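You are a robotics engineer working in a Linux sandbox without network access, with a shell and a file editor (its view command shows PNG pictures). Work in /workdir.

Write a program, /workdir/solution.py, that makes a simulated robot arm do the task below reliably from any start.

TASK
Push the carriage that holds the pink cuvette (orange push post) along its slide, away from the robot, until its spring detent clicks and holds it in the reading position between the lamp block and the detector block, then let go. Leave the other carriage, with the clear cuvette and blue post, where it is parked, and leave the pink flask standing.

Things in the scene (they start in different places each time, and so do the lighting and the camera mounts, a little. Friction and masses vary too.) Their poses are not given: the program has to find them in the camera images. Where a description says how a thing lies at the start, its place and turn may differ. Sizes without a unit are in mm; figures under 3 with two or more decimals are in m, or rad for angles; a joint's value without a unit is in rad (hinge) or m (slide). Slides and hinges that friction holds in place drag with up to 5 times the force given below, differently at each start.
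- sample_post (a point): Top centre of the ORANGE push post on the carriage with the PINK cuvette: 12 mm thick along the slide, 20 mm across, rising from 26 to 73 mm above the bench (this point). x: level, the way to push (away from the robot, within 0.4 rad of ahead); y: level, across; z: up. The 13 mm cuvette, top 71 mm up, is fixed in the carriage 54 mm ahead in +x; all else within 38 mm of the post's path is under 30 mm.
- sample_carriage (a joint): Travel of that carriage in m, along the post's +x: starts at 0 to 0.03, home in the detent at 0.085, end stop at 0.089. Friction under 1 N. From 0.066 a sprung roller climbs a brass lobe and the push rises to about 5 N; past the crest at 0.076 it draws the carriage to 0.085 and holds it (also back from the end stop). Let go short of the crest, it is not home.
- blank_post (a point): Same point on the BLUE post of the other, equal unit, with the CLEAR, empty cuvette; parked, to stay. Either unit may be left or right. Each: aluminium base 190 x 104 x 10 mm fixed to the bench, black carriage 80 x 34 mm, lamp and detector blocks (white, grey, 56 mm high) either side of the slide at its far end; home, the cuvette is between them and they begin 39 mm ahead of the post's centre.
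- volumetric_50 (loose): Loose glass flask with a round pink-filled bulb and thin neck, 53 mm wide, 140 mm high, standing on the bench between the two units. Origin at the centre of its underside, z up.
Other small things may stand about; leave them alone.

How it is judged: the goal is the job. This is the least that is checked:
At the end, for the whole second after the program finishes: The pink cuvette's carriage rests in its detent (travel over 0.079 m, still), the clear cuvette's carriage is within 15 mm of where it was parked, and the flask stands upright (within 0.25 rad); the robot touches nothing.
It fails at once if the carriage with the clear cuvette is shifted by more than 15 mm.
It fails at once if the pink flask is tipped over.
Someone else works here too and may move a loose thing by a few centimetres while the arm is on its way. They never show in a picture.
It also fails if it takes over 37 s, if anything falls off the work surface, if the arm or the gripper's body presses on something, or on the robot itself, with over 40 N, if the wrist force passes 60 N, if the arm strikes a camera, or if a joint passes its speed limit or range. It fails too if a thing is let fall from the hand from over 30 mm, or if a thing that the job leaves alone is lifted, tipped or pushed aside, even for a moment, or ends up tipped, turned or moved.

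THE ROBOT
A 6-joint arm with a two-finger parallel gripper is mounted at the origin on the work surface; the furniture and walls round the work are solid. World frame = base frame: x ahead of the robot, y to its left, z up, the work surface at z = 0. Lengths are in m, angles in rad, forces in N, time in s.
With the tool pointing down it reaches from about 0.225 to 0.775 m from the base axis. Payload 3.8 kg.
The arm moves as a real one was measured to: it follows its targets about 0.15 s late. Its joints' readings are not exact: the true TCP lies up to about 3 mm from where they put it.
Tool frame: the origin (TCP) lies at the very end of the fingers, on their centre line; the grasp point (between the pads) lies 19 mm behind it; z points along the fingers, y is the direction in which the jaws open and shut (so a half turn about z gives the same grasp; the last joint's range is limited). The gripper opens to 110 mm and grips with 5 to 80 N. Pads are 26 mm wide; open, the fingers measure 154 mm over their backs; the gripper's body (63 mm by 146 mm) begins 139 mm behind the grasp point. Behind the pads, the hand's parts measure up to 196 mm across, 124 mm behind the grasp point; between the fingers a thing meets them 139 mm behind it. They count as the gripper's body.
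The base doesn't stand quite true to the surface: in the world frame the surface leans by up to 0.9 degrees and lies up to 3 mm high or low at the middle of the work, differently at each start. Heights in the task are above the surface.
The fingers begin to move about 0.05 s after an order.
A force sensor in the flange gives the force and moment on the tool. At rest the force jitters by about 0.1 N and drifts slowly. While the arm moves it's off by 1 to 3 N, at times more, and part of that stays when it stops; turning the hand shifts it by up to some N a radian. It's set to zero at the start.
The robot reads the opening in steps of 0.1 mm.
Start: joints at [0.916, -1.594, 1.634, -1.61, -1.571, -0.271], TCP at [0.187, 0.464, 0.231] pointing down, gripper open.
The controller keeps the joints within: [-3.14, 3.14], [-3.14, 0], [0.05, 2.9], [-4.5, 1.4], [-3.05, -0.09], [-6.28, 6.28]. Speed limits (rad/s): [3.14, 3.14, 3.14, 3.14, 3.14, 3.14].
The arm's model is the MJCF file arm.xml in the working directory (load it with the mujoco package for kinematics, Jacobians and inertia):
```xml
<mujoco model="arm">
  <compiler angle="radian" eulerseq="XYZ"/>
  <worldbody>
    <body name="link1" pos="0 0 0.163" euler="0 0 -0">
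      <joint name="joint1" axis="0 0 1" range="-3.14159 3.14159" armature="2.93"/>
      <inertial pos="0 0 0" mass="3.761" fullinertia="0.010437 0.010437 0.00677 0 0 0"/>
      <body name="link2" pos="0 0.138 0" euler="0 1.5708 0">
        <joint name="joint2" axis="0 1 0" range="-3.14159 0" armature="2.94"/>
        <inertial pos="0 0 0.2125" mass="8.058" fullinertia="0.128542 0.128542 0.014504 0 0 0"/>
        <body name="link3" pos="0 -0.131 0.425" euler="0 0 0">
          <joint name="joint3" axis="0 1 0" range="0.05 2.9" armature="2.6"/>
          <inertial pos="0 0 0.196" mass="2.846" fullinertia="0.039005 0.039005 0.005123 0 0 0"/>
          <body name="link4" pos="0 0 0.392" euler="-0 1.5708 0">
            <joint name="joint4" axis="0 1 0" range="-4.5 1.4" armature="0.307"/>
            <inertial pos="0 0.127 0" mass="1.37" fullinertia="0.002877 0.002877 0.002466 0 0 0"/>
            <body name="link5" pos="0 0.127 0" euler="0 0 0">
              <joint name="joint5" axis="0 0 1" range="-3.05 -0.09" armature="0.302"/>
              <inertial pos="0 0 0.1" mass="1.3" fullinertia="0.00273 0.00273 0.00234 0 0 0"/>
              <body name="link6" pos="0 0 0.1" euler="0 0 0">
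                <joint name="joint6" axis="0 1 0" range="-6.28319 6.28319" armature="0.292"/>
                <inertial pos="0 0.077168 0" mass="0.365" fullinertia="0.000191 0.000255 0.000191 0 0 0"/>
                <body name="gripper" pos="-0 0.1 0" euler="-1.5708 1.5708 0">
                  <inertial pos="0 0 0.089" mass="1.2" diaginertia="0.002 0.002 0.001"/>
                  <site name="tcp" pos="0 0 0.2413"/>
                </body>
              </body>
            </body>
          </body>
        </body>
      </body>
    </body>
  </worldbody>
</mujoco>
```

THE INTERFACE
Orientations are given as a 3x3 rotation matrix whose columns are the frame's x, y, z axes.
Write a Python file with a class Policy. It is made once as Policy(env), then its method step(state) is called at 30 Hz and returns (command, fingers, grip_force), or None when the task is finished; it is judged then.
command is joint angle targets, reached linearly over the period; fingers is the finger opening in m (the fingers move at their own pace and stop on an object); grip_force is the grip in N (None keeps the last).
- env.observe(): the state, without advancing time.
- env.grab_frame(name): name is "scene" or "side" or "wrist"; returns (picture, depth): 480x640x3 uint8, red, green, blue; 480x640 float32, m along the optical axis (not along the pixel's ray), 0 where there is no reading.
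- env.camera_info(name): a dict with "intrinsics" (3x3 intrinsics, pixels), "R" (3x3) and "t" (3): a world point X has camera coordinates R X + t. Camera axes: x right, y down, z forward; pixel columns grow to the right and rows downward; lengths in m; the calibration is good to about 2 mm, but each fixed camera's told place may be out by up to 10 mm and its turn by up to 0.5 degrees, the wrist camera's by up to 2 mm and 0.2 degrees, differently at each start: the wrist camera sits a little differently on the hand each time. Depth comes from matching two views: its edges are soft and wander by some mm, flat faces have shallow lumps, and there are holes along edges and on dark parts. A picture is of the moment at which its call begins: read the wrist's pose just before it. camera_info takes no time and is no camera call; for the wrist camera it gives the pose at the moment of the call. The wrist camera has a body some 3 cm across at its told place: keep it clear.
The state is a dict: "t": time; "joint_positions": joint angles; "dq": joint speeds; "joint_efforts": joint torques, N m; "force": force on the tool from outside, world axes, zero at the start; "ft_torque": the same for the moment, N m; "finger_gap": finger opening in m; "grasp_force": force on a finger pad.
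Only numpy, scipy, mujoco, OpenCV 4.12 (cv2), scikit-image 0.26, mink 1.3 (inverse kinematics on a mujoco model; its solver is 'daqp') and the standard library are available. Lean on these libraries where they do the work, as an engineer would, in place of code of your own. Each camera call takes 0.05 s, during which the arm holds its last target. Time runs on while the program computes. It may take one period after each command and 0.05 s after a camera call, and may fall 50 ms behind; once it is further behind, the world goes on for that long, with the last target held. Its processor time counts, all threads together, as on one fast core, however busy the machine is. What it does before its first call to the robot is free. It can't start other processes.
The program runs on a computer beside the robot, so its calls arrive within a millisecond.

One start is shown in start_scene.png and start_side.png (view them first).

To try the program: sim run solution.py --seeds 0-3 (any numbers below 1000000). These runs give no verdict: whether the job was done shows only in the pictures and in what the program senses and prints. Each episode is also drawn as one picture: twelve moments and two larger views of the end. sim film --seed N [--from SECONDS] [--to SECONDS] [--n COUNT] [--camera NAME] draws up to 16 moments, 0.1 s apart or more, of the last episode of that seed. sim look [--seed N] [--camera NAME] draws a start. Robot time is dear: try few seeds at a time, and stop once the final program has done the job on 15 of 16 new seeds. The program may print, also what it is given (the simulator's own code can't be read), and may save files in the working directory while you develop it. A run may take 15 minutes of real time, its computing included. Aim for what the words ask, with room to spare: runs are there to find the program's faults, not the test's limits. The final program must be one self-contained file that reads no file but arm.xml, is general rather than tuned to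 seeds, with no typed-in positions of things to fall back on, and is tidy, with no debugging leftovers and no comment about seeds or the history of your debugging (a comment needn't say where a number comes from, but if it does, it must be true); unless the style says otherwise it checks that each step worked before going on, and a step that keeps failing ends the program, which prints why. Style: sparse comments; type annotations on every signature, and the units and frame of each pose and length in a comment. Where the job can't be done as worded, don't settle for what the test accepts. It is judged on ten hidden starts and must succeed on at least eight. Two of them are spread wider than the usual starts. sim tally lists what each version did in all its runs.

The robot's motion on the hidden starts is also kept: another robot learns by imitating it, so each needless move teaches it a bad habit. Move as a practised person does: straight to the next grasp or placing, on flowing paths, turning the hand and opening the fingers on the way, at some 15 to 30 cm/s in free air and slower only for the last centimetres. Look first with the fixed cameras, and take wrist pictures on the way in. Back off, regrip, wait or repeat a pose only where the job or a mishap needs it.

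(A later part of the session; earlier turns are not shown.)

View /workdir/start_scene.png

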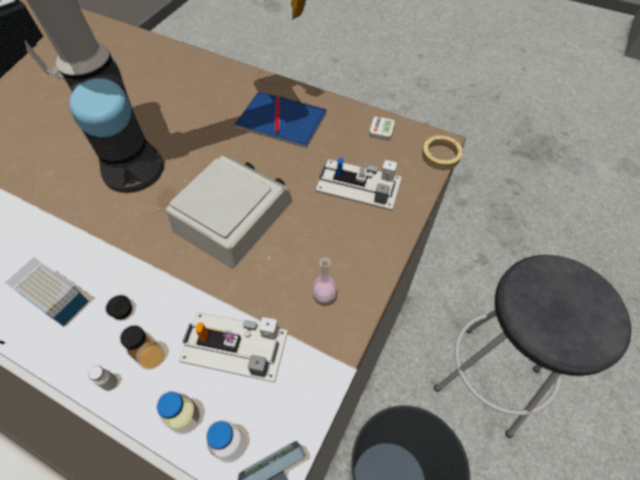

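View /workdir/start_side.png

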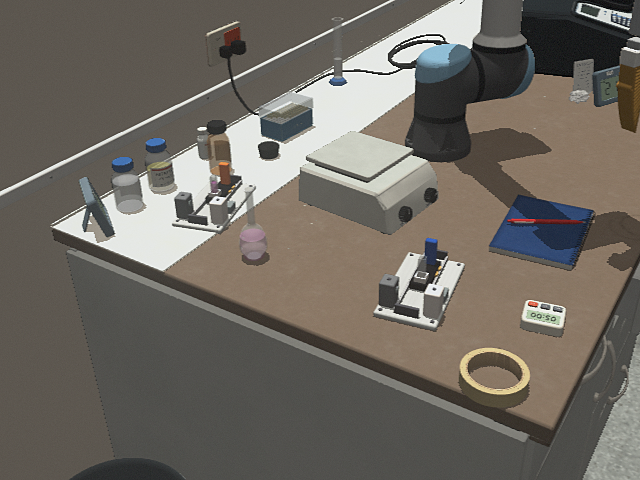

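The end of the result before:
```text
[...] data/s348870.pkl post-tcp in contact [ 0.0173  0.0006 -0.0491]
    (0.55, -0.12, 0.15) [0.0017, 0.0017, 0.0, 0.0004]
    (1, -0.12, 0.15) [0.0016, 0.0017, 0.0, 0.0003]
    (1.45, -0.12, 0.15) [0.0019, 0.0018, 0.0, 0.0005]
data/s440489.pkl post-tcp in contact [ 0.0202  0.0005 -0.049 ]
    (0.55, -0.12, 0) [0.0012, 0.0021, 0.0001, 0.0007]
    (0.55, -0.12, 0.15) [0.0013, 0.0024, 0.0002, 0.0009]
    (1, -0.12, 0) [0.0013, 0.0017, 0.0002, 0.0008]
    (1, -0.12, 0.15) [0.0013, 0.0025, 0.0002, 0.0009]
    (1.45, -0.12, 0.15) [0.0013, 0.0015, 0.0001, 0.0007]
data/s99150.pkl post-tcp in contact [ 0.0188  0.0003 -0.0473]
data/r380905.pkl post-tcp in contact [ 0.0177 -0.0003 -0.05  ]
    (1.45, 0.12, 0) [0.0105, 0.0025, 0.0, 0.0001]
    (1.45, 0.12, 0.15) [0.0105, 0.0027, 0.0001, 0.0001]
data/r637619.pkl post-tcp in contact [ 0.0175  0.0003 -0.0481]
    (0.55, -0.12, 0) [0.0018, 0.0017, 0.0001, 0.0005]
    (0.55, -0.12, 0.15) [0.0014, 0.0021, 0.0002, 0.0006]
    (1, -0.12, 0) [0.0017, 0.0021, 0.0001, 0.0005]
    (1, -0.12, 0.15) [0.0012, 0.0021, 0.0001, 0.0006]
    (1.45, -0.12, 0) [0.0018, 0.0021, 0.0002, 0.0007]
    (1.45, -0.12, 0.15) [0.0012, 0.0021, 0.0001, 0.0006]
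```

```bash
cd /workdir; cat solution.py wrap.py > dev.py; cat >> dev.py <<'E'
_n=[0,0];_s2=sight_post;_g2=gauge
def sight_post(v,s):
    _n[0]+=1
    return None if _n[0]<15 and _n[0]>0 else _s2(v,s)
def gauge(v,s):
    _n[1]+=1;r=_g2(v,s)
    if _n[1]==1 and r: r.to_go-=0.015
    return r
E
sim run dev.py --seeds 6
```

```text
seed 6: ran (13.67 s)
  peaks (forces smoothed over 0.04 s; joint_speed as a share of its limit): {'wrist_N': 9.81, 'joint_speed': 0.21}
  printed:
    find Slide(post=array([0.5128, 0.1922, 0.0027]), heading=-0.23500000000000698, to_go=0.079)
    sight [0.5105 0.1864 0.0058]
    gauge Slide(post=array([0.5544, 0.1756, 0.0051]), heading=-0.24280427817994094, to_go=0.03484125303170402)
    gauge Slide(post=array([0.5732, 0.1707, 0.0052]), heading=-0.23649484162991533, to_go=0.015756249459517837)
    The carriage is still 15.8 mm from home.
    sight [0.573  0.1706 0.0052]
    gauge Slide(post=array([0.5809, 0.1688, 0.0048]), heading=-0.23729493717295513, to_go=0.008291581136746582)
    gauge Slide(post=array([0.5893, 0.1667, 0.005 ]), heading=-0.23716779418547934, to_go=-0.0005728237356838838)
    Done: the carriage rests 0.6 mm from home.
    log 422995
seed 6 drawn, picture: /workdir/pics/film_15_6.png
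1 run
```

```bash
cd /workdir; sim run solution.py --seeds 100-107; sed -n 1,50p solution.py; sed -n '/def run/,$p' solution.py
```

```text
seed 100: ran (6.72 s)
  peaks (forces smoothed over 0.04 s; joint_speed as a share of its limit): {'wrist_N': 8.88, 'joint_speed': 0.4}
  printed:
    Done: the carriage rests 0.7 mm from home.
seed 101: ran (7.98 s)
  peaks (forces smoothed over 0.04 s; joint_speed as a share of its limit): {'wrist_N': 9.28, 'joint_speed': 0.29}
  printed:
    Done: the carriage rests 0.5 mm from home.
seed 102: ran (6.65 s)
  peaks (forces smoothed over 0.04 s; joint_speed as a share of its limit): {'wrist_N': 10.19, 'joint_speed': 0.35}; upsets: ['volumetric_50 was moved 26 mm at 2.7 s']
  printed:
    Done: the carriage rests 0.4 mm from home.
seed 103: ran (8.22 s)
  peaks (forces smoothed over 0.04 s; joint_speed as a share of its limit): {'wrist_N': 8.85, 'joint_speed': 0.29}
  printed:
    Done: the carriage rests 0.3 mm from home.
seed 104: ran (6.35 s)
  peaks (forces smoothed over 0.04 s; joint_speed as a share of its limit): {'wrist_N': 11.15, 'joint_speed': 0.32}
  printed:
    Done: the carriage rests 0.4 mm from home.
seed 105: ran (6.72 s)
  peaks (forces smoothed over 0.04 s; joint_speed as a share of its limit): {'wrist_N': 11.5, 'joint_speed': 0.2}; upsets: ['volumetric_50 was moved 29 mm at 4.6 s']
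  printed:
    Done: the carriage rests 0.4 mm from home.
seed 106: ran (7.95 s)
  peaks (forces smoothed over 0.04 s; joint_speed as a share of its limit): {'wrist_N': 10.86, 'joint_speed': 0.25}
  printed:
    Done: the carriage rests 0.3 mm from home.
seed 107: ran (6.42 s)
  peaks (forces smoothed over 0.04 s; joint_speed as a share of its limit): {'wrist_N': 8.93, 'joint_speed': 0.2}
  printed:
    Done: the carriage rests 0.2 mm from home.
seed 100 drawn, picture: /workdir/pics/film_23_100.png
seed 101 drawn, picture: /workdir/pics/film_23_101.png
seed 102 drawn, picture: /workdir/pics/film_23_102.png
seed 103 drawn, picture: /workdir/pics/film_23_103.png
seed 104 drawn, picture: /workdir/pics/film_23_104.png
seed 105 drawn, picture: /workdir/pics/film_23_105.png
seed 106 drawn, picture: /workdir/pics/film_23_106.png
seed 107 drawn, picture: /workdir/pics/film_23_107.png
8 run
"""Push the carriage with the orange post along its slide into the detent.

Units are m, rad, N and s. Positions are in the world (base) frame unless a comment says
otherwise. The slide frame has its origin on the bench under the post's centre, x along the
push, y across and z up. Heights are measured from the bench.
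"""
from collections.abc import Generator
from dataclasses import dataclass
from typing import Any

import cv2
import mink
import mujoco
import numpy as np
from scipy import ndimage

Command = tuple[np.ndarray, float, float]  # joint targets (rad), opening (m), grip (N)
Motion = Generator[Command, None, None]

PERIOD = 1 / 30  # s

# The unit: m, slide frame.
POST_THICKNESS = 0.012
POST_MID_HEIGHT = 0.050
CUVETTE_AHEAD = 0.054  # of the post; at home the blocks' centres are as far ahead
LIQUID_HEIGHT = 0.050
BLOCK_ASIDE = 0.036
BLOCK_HEIGHT = 0.056

# The TCP's path: m, slide frame.
CONTACT_BEHIND = POST_THICKNESS / 2 + 0.013  # behind the post's centre when the fingers touch it
STAND_OFF = 0.007
CRUISE_HEIGHT = 0.190  # clears the flask wherever it stands
LOOK_HEIGHT = 0.160
LEAVE_HEIGHT = 0.115
COMMIT_HEIGHT = 0.090  # passed only once lined up with the post as the wrist camera saw it
PUSH_HEIGHT = 0.048
GAUGE_AT = 0.027  # short of the stroke's end, where the wrist camera sees both blocks
OVERTRAVEL = 0.0015  # past home, well short of the end stop
HOME_TOLERANCE = 0.004

FINGER_GAP = 0.004  # m
GRIP = 40.0  # N
CRUISE_SPEED, LEAVE_SPEED = 0.28, 0.18  # m/s
TOUCH_SPEED, PUSH_SPEED, CLICK_SPEED = 0.05, 0.08, 0.025  # m/s
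ACCELERATION = 0.5  # m/s^2
BUMP_FORCE, STOP_FORCE = 10.0, 20.0  # N
ATTEMPTS = 3


    def run(self) -> Motion:
        slide = self.survey()
        for _ in range(ATTEMPTS):
            if (yield from self.approach(slide)):
                yield from self.push(slide)
            yield from self.leave()
            slide = yield from self.inspect(slide)
            if slide.to_go < HOME_TOLERANCE:
                print(f"Done: the carriage rests {1000 * abs(slide.to_go):.1f} mm from home.")
                return
            print(f"The carriage is still {1000 * slide.to_go:.1f} mm from home.")
        raise StepFailed(f"the detent did not take the carriage in {ATTEMPTS} attempts.")

    def survey(self) -> Slide:
        for _ in range(ATTEMPTS):
            slide = find_slide([self.look("scene"), self.look("side")])
            if slide is not None:
                return slide
        raise StepFailed("the fixed cameras show no unit with an orange post.")

    def approach(self, slide: Slide) -> Generator[Command, None, bool]:
        """Swing over and down to the post, refining `slide` on the way; False after a bump."""
        axes = turn(slide.heading)
        start = (self.target - slide.post) @ axes  # m, slide frame, as is the path
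        behind = -CONTACT_BEHIND - STAND_OFF
        corners = np.array([start, (behind, 0, min(start[2], CRUISE_HEIGHT)),
                            (behind, 0, PUSH_HEIGHT), (-CONTACT_BEHIND, 0, PUSH_HEIGHT)])
        points = rounded(corners, [(0.13, 0.10), (0.016, 0.006)])
        limit = np.interp(points[:, 2], (PUSH_HEIGHT + 0.007, COMMIT_HEIGHT, CRUISE_HEIGHT),
                          (TOUCH_SPEED, 0.12, CRUISE_SPEED))
        path = timed(points, limit, TOUCH_SPEED)
        turning = max(int(np.sum(path[:, 2] > LOOK_HEIGHT)) + 3, 8)
        headings = np.interp(np.cos(np.minimum(np.arange(1, len(path) + 1) / turning, 1) * np.pi),
                             (-1, 1), (slide.heading, self.heading))
        origin, drift = slide.post.copy(), np.zeros(3)  # m, m/s: eases onto the refined post
        sighted, misses, index = False, 0, 0
        while index < len(path):
            point = path[index]
            if not sighted and point[2] < LOOK_HEIGHT:
                post = sight_post(self.look("wrist"), slide)
                sighted = post is not None
                if sighted:
                    slide.post = post
                elif (misses := misses + 1) > 20:
                    raise StepFailed("the wrist camera cannot find the pink cuvette.")
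            drift += PERIOD * (144 * (slide.post - origin) - 24 * drift)
            origin += PERIOD * drift
            lined_up = sighted and np.linalg.norm(slide.post - origin) < 0.003
            force = np.asarray(self.state["force"])
            if point[2] > COMMIT_HEIGHT:
                self.free_force += 0.3 * (force - self.free_force)
            elif force[2] - self.free_force[2] > BUMP_FORCE:
                self.target = self.tcp()
                return False
            yield self.move(origin + axes @ point, headings[index])
            if lined_up or point[2] > COMMIT_HEIGHT:
                index += 1
        return True

    def push(self, slide: Slide) -> Motion:
        """Push the post home, gauging the rest of the stroke just before the detent."""
        start, along = self.target, turn(slide.heading)[:, 0]
        stroke, pushed, speed = slide.to_go + OVERTRAVEL, 0.0, TOUCH_SPEED  # m from `start`, m/s
        gauge_at = GAUGE_AT
        deadline = self.state["t"] + 5.0
        while self.state["t"] < deadline:
            reached = (self.tcp() - start) @ along
            if stroke - reached < 0.001:
                return
            if (self.free_force - self.state["force"]) @ along > STOP_FORCE:
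                break
            # The gauge gives the stroke only while the fingers are driving the carriage.
            if reached > 0.008 and stroke - pushed < gauge_at:
                seen = gauge(self.look("wrist"), slide)
                if seen is None:
                    gauge_at -= 0.006
                else:
                    stroke, gauge_at = reached + seen.to_go + OVERTRAVEL, -np.inf
            wanted = np.interp(stroke - pushed, (0.016, 0.040), (CLICK_SPEED, PUSH_SPEED))
            speed = min(wanted, speed + ACCELERATION * PERIOD)
            pushed = min(pushed + speed * PERIOD, stroke)
            yield self.move(start + pushed * along, slide.heading)
        self.target = self.tcp()

    def leave(self) -> Motion:
        """Draw back from the post and up in one curve."""
        offsets = np.array([(0, 0, 0), (-0.012, 0, 0.005), (-0.012, 0, LEAVE_HEIGHT - PUSH_HEIGHT)])
        points = rounded(self.target + offsets @ turn(self.heading).T, [(0.008, 0.02)])
        for point in timed(points, np.full(len(points), LEAVE_SPEED), 0.0):
            yield self.move(point, self.heading)

    def inspect(self, slide: Slide) -> Generator[Command, None, Slide]:
        """Where the released carriage has come to rest."""
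        for _ in range(2 * ATTEMPTS):
            seen = gauge(self.look("wrist"), slide)
            if seen is not None:
                return seen
            yield self.move(self.target, self.heading)
        raise StepFailed("the wrist camera cannot confirm that the cuvette is between the blocks.")
```

```bash
cd /workdir; sim run solution.py --seeds 108-115 | grep -v drawn; sim tally; python3 - <<'E'
import cv2,glob,numpy as np
for k,r in enumerate((range(100,108),range(108,116))):
    im=[]
    for s in r:
        x=cv2.imread(glob.glob(f'pics/film_*_{s}.png')[0])
        a=np.hstack([cv2.resize(x[:225,:300],(400,300)),cv2.resize(x[675:],(800,300),interpolation=cv2.INTER_AREA)]);cv2.putText(a,str(s),(410,290),0,.8,(0,255,255),2);im.append(a)
    cv2.imwrite(f'pics/end{k}.png',np.hstack([np.vstack(im[:4]),np.vstack(im[4:])]))
E
```

View /workdir/pics/end0.png

View /workdir/pics/end1.png

```text
seed 108: ran (6.58 s)
  peaks (forces smoothed over 0.04 s; joint_speed as a share of its limit): {'wrist_N': 10.89, 'joint_speed': 0.26}; upsets: ['volumetric_50 was moved 27 mm at 2.6 s']
  printed:
    Done: the carriage rests 0.5 mm from home.
seed 109: ran (7.72 s)
  peaks (forces smoothed over 0.04 s; joint_speed as a share of its limit): {'wrist_N': 11.18, 'joint_speed': 0.29}
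  printed:
    Done: the carriage rests 0.4 mm from home.
seed 110: ran (7.65 s)
  peaks (forces smoothed over 0.04 s; joint_speed as a share of its limit): {'wrist_N': 11.05, 'joint_speed': 0.26}
  printed:
    Done: the carriage rests 0.4 mm from home.
seed 111: ran (6.52 s)
  peaks (forces smoothed over 0.04 s; joint_speed as a share of its limit): {'wrist_N': 9.6, 'joint_speed': 0.24}
  printed:
    Done: the carriage rests 0.1 mm from home.
seed 112: ran (6.35 s)
  peaks (forces smoothed over 0.04 s; joint_speed as a share of its limit): {'wrist_N': 9.83, 'joint_speed': 0.34}
  printed:
    Done: the carriage rests 0.4 mm from home.
seed 113: ran (6.55 s)
  peaks (forces smoothed over 0.04 s; joint_speed as a share of its limit): {'wrist_N': 8.82, 'joint_speed': 0.2}
  printed:
    Done: the carriage rests 0.7 mm from home.
seed 114: ran (8.18 s)
  peaks (forces smoothed over 0.04 s; joint_speed as a share of its limit): {'wrist_N': 9.25, 'joint_speed': 0.3}
  printed:
    Done: the carriage rests 0.2 mm from home.
seed 115: ran (7.92 s)
  peaks (forces smoothed over 0.04 s; joint_speed as a share of its limit): {'wrist_N': 10.86, 'joint_speed': 0.29}
  printed:
    Done: the carriage rests 0.0 mm from home.
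8 run
version 1, grab.py: 8 runs, on seeds 0-7; peak wrist force 0 N, highest fall 0 mm, largest shift of a thing to be left alone 0 mm
version 2, dev.py: 2 runs, on seeds 0-1; peak wrist force 9 N, highest fall 0 mm, largest shift of a thing to be left alone 0 mm
version 3, dev.py: 4 runs, on seeds 2-5; peak wrist force 12 N, highest fall 0 mm, largest shift of a thing to be left alone 0 mm
version 4, dev.py: 1 runs, on seeds 6; peak wrist force 10 N, highest fall 0 mm, largest shift of a thing to be left alone 0 mm
version 5, solution.py as it stands: 16 runs, on seeds 100-115; peak wrist force 12 N, highest fall 0 mm, largest shift of a thing to be left alone 0 mm
```

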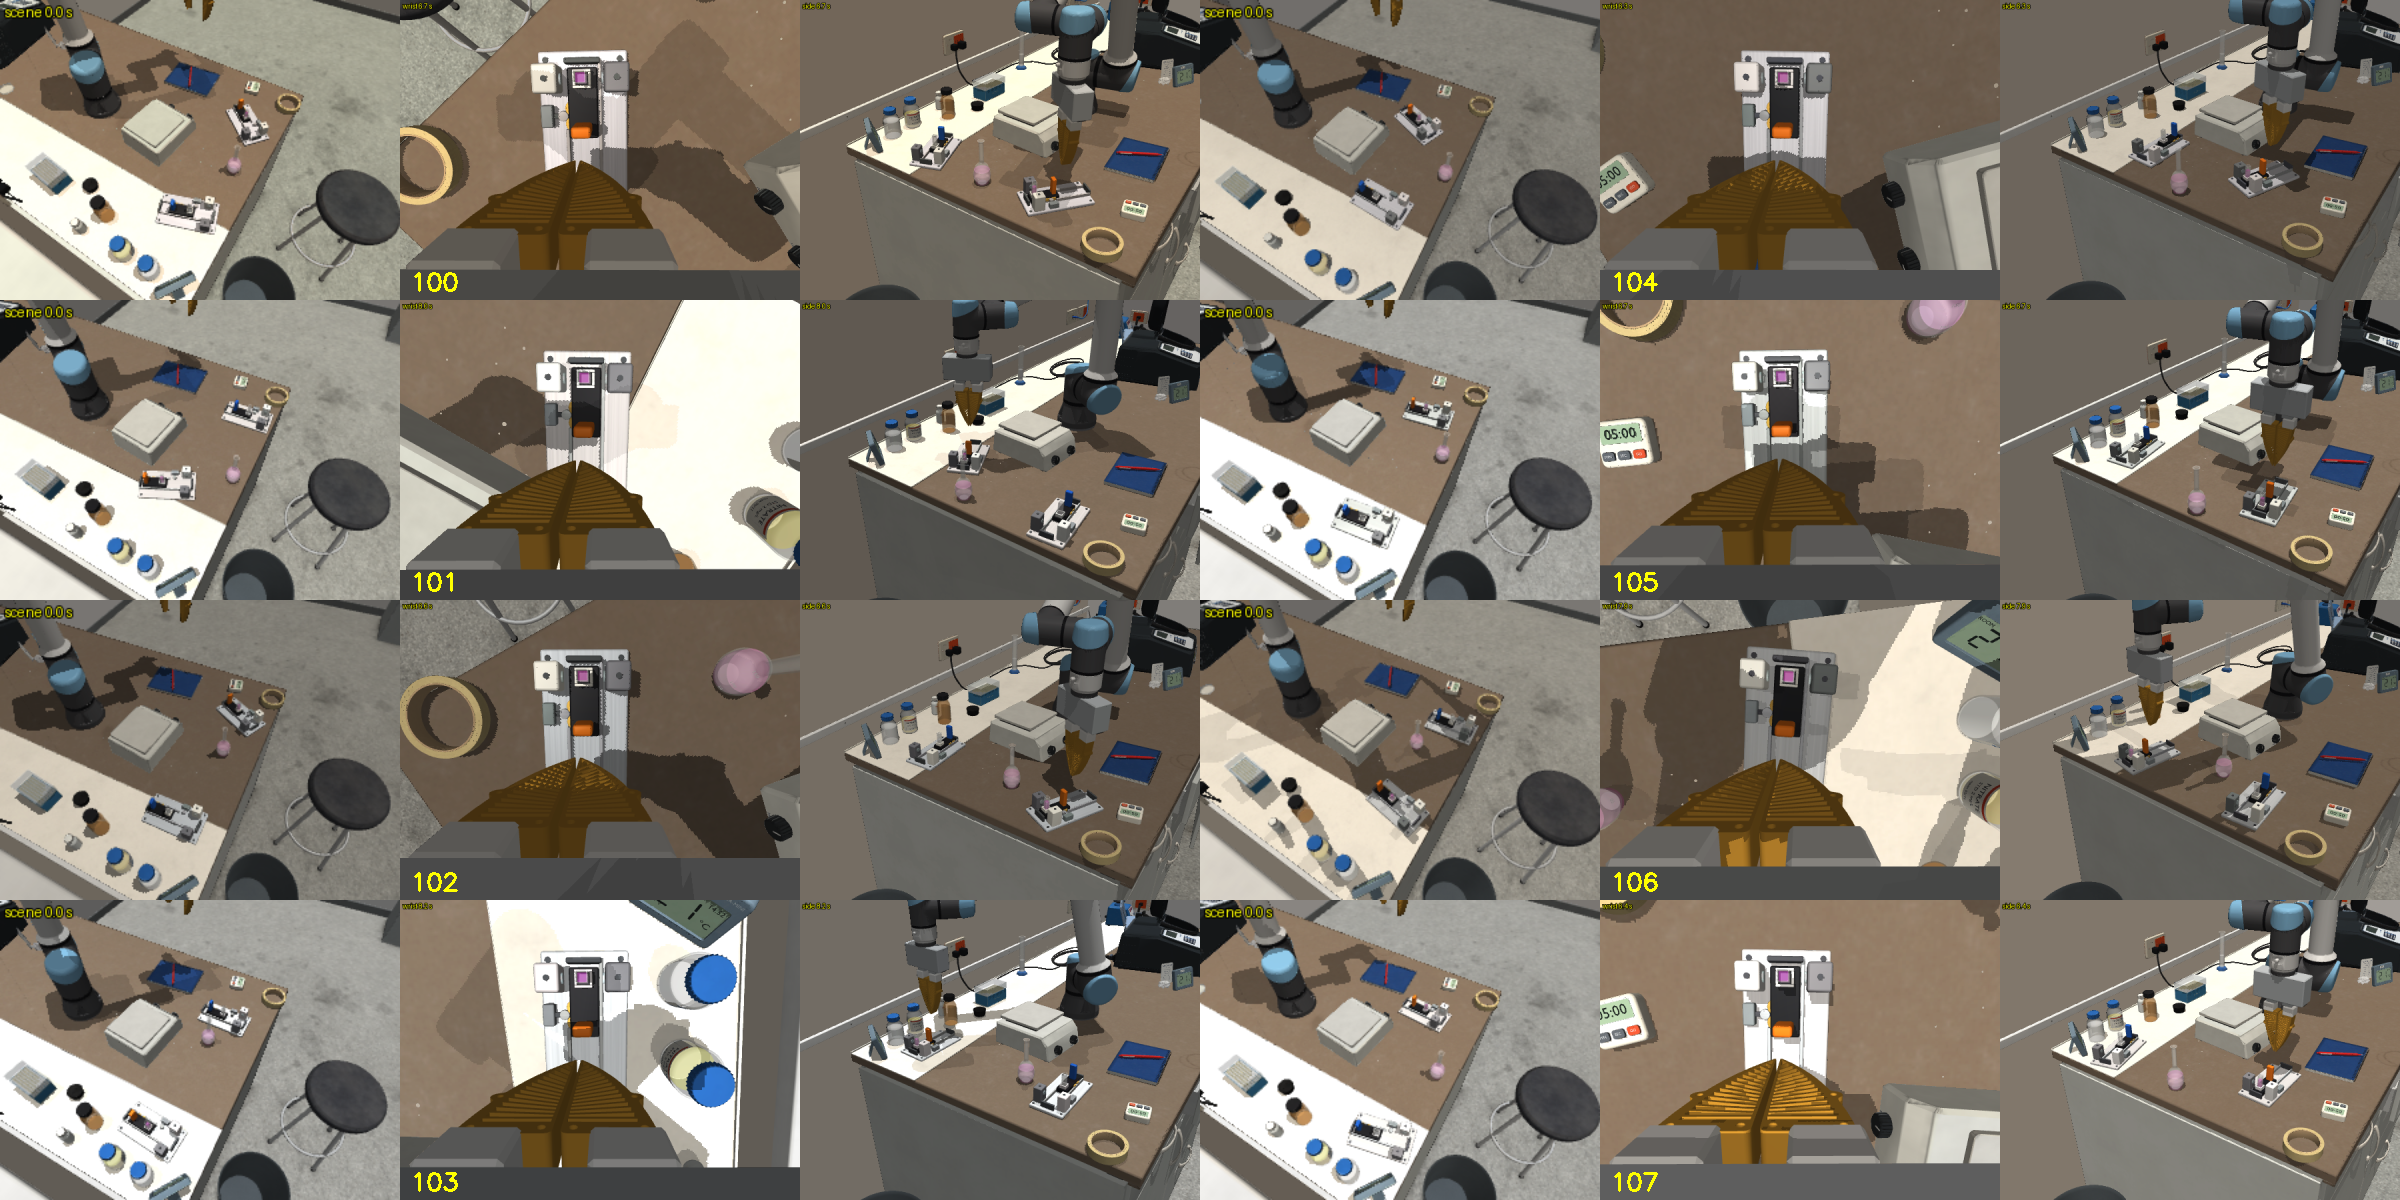

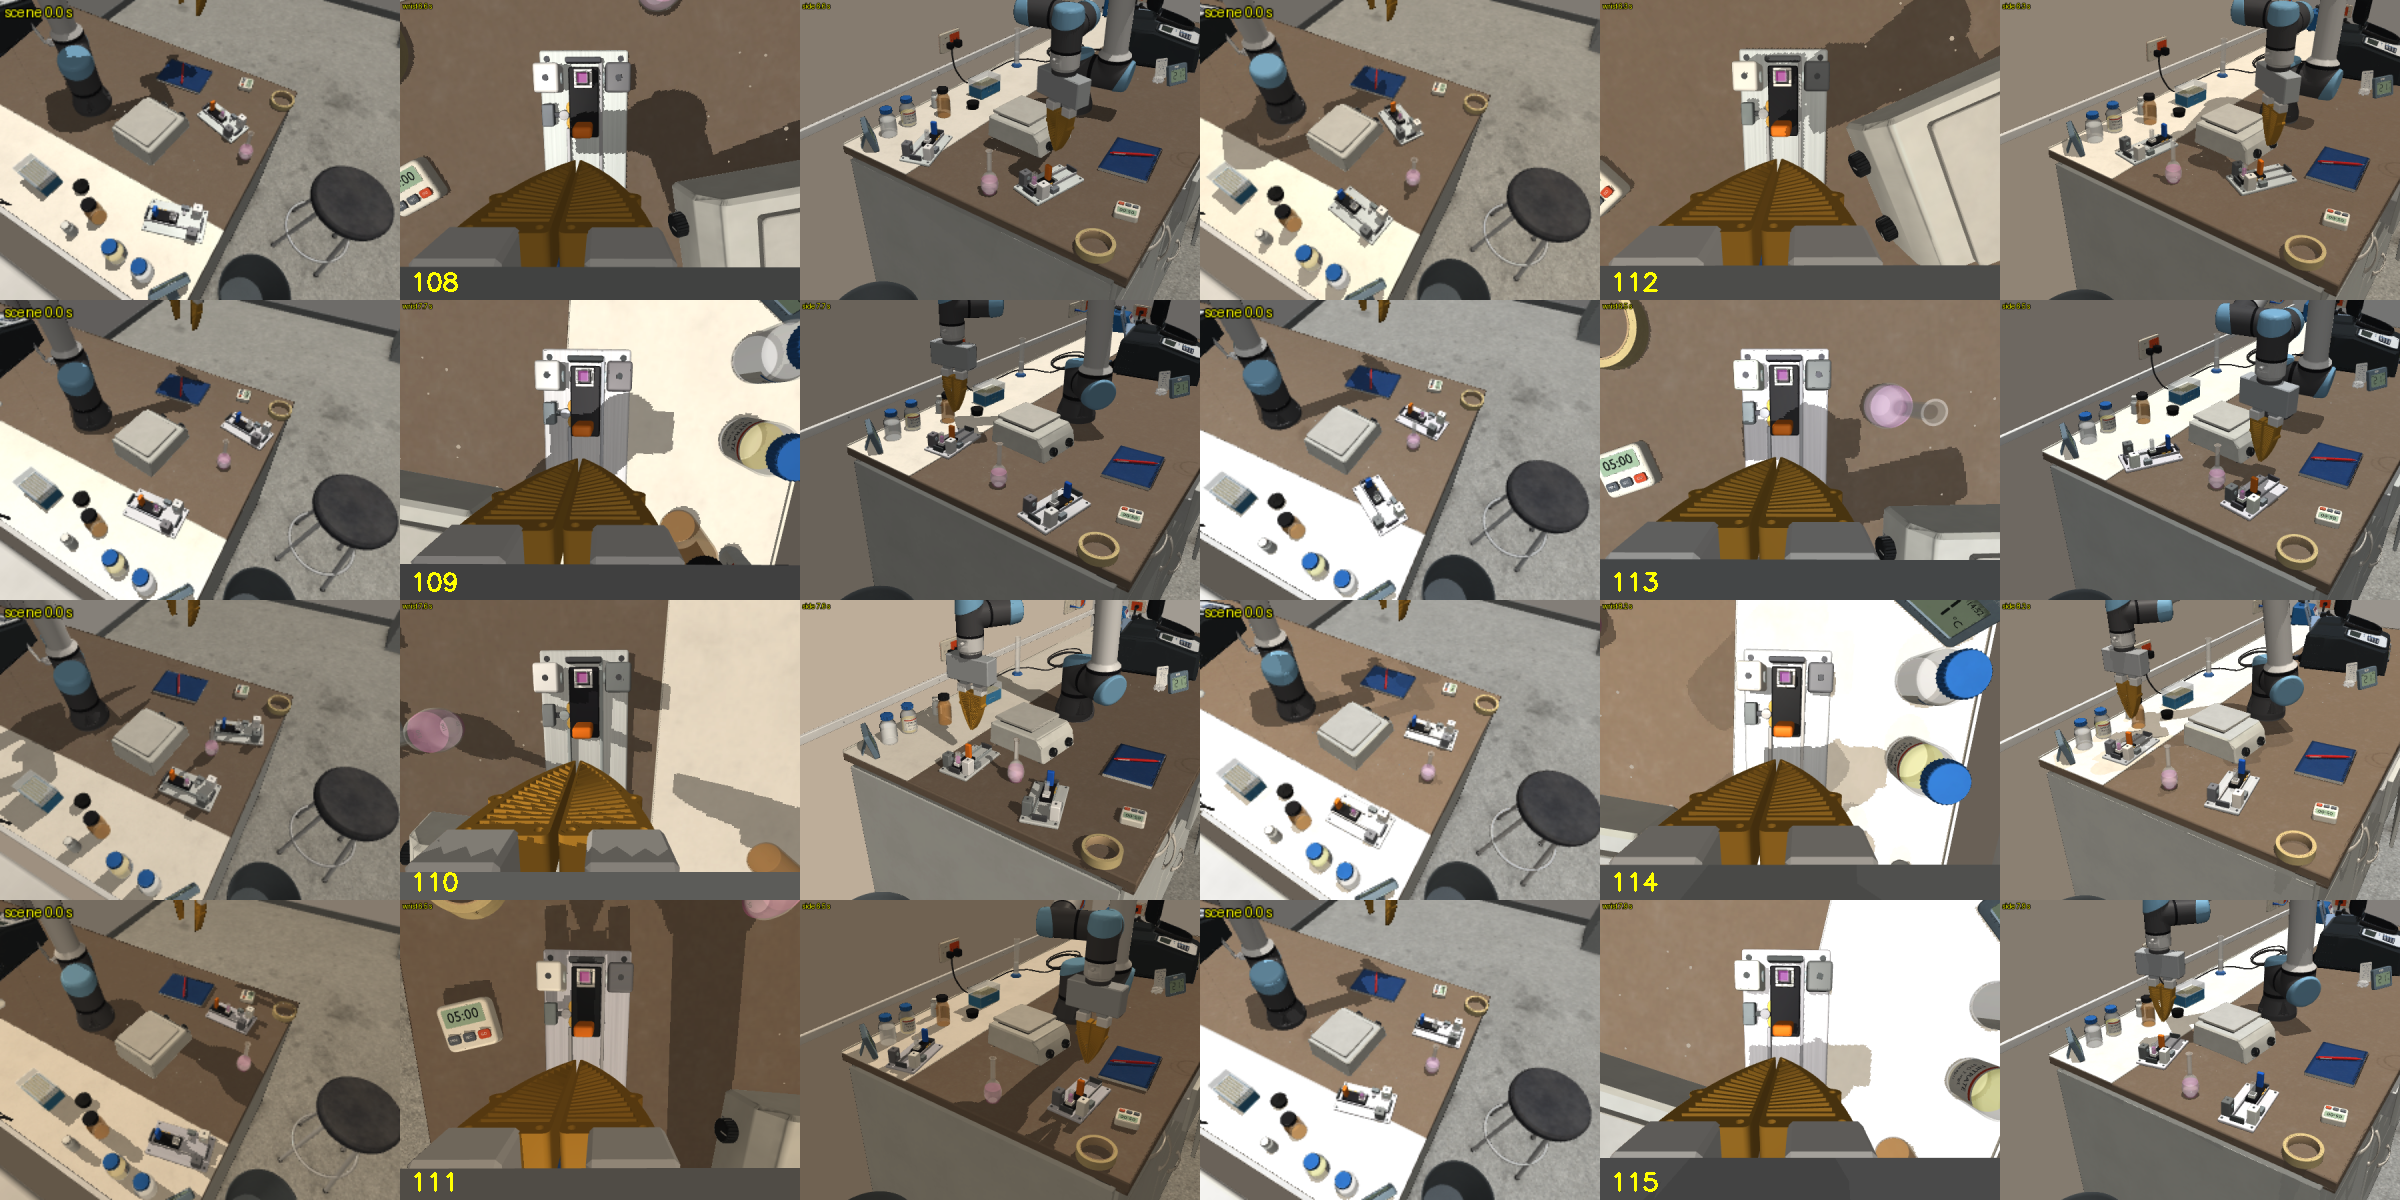

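```bash
cd /workdir; rm -rf data __pycache__ grab.py m.py m2.py m3.py t[1-6].py part[123].py dev.py wrap.py v1.py; ls; sim tally | tail -1
```

```text
arm.xml
pics
solution.py
start_scene.png
start_side.png
version 5, solution.py as it stands: 16 runs, on seeds 100-115; peak wrist force 12 N, highest fall 0 mm, largest shift of a thing to be left alone 0 mm
```

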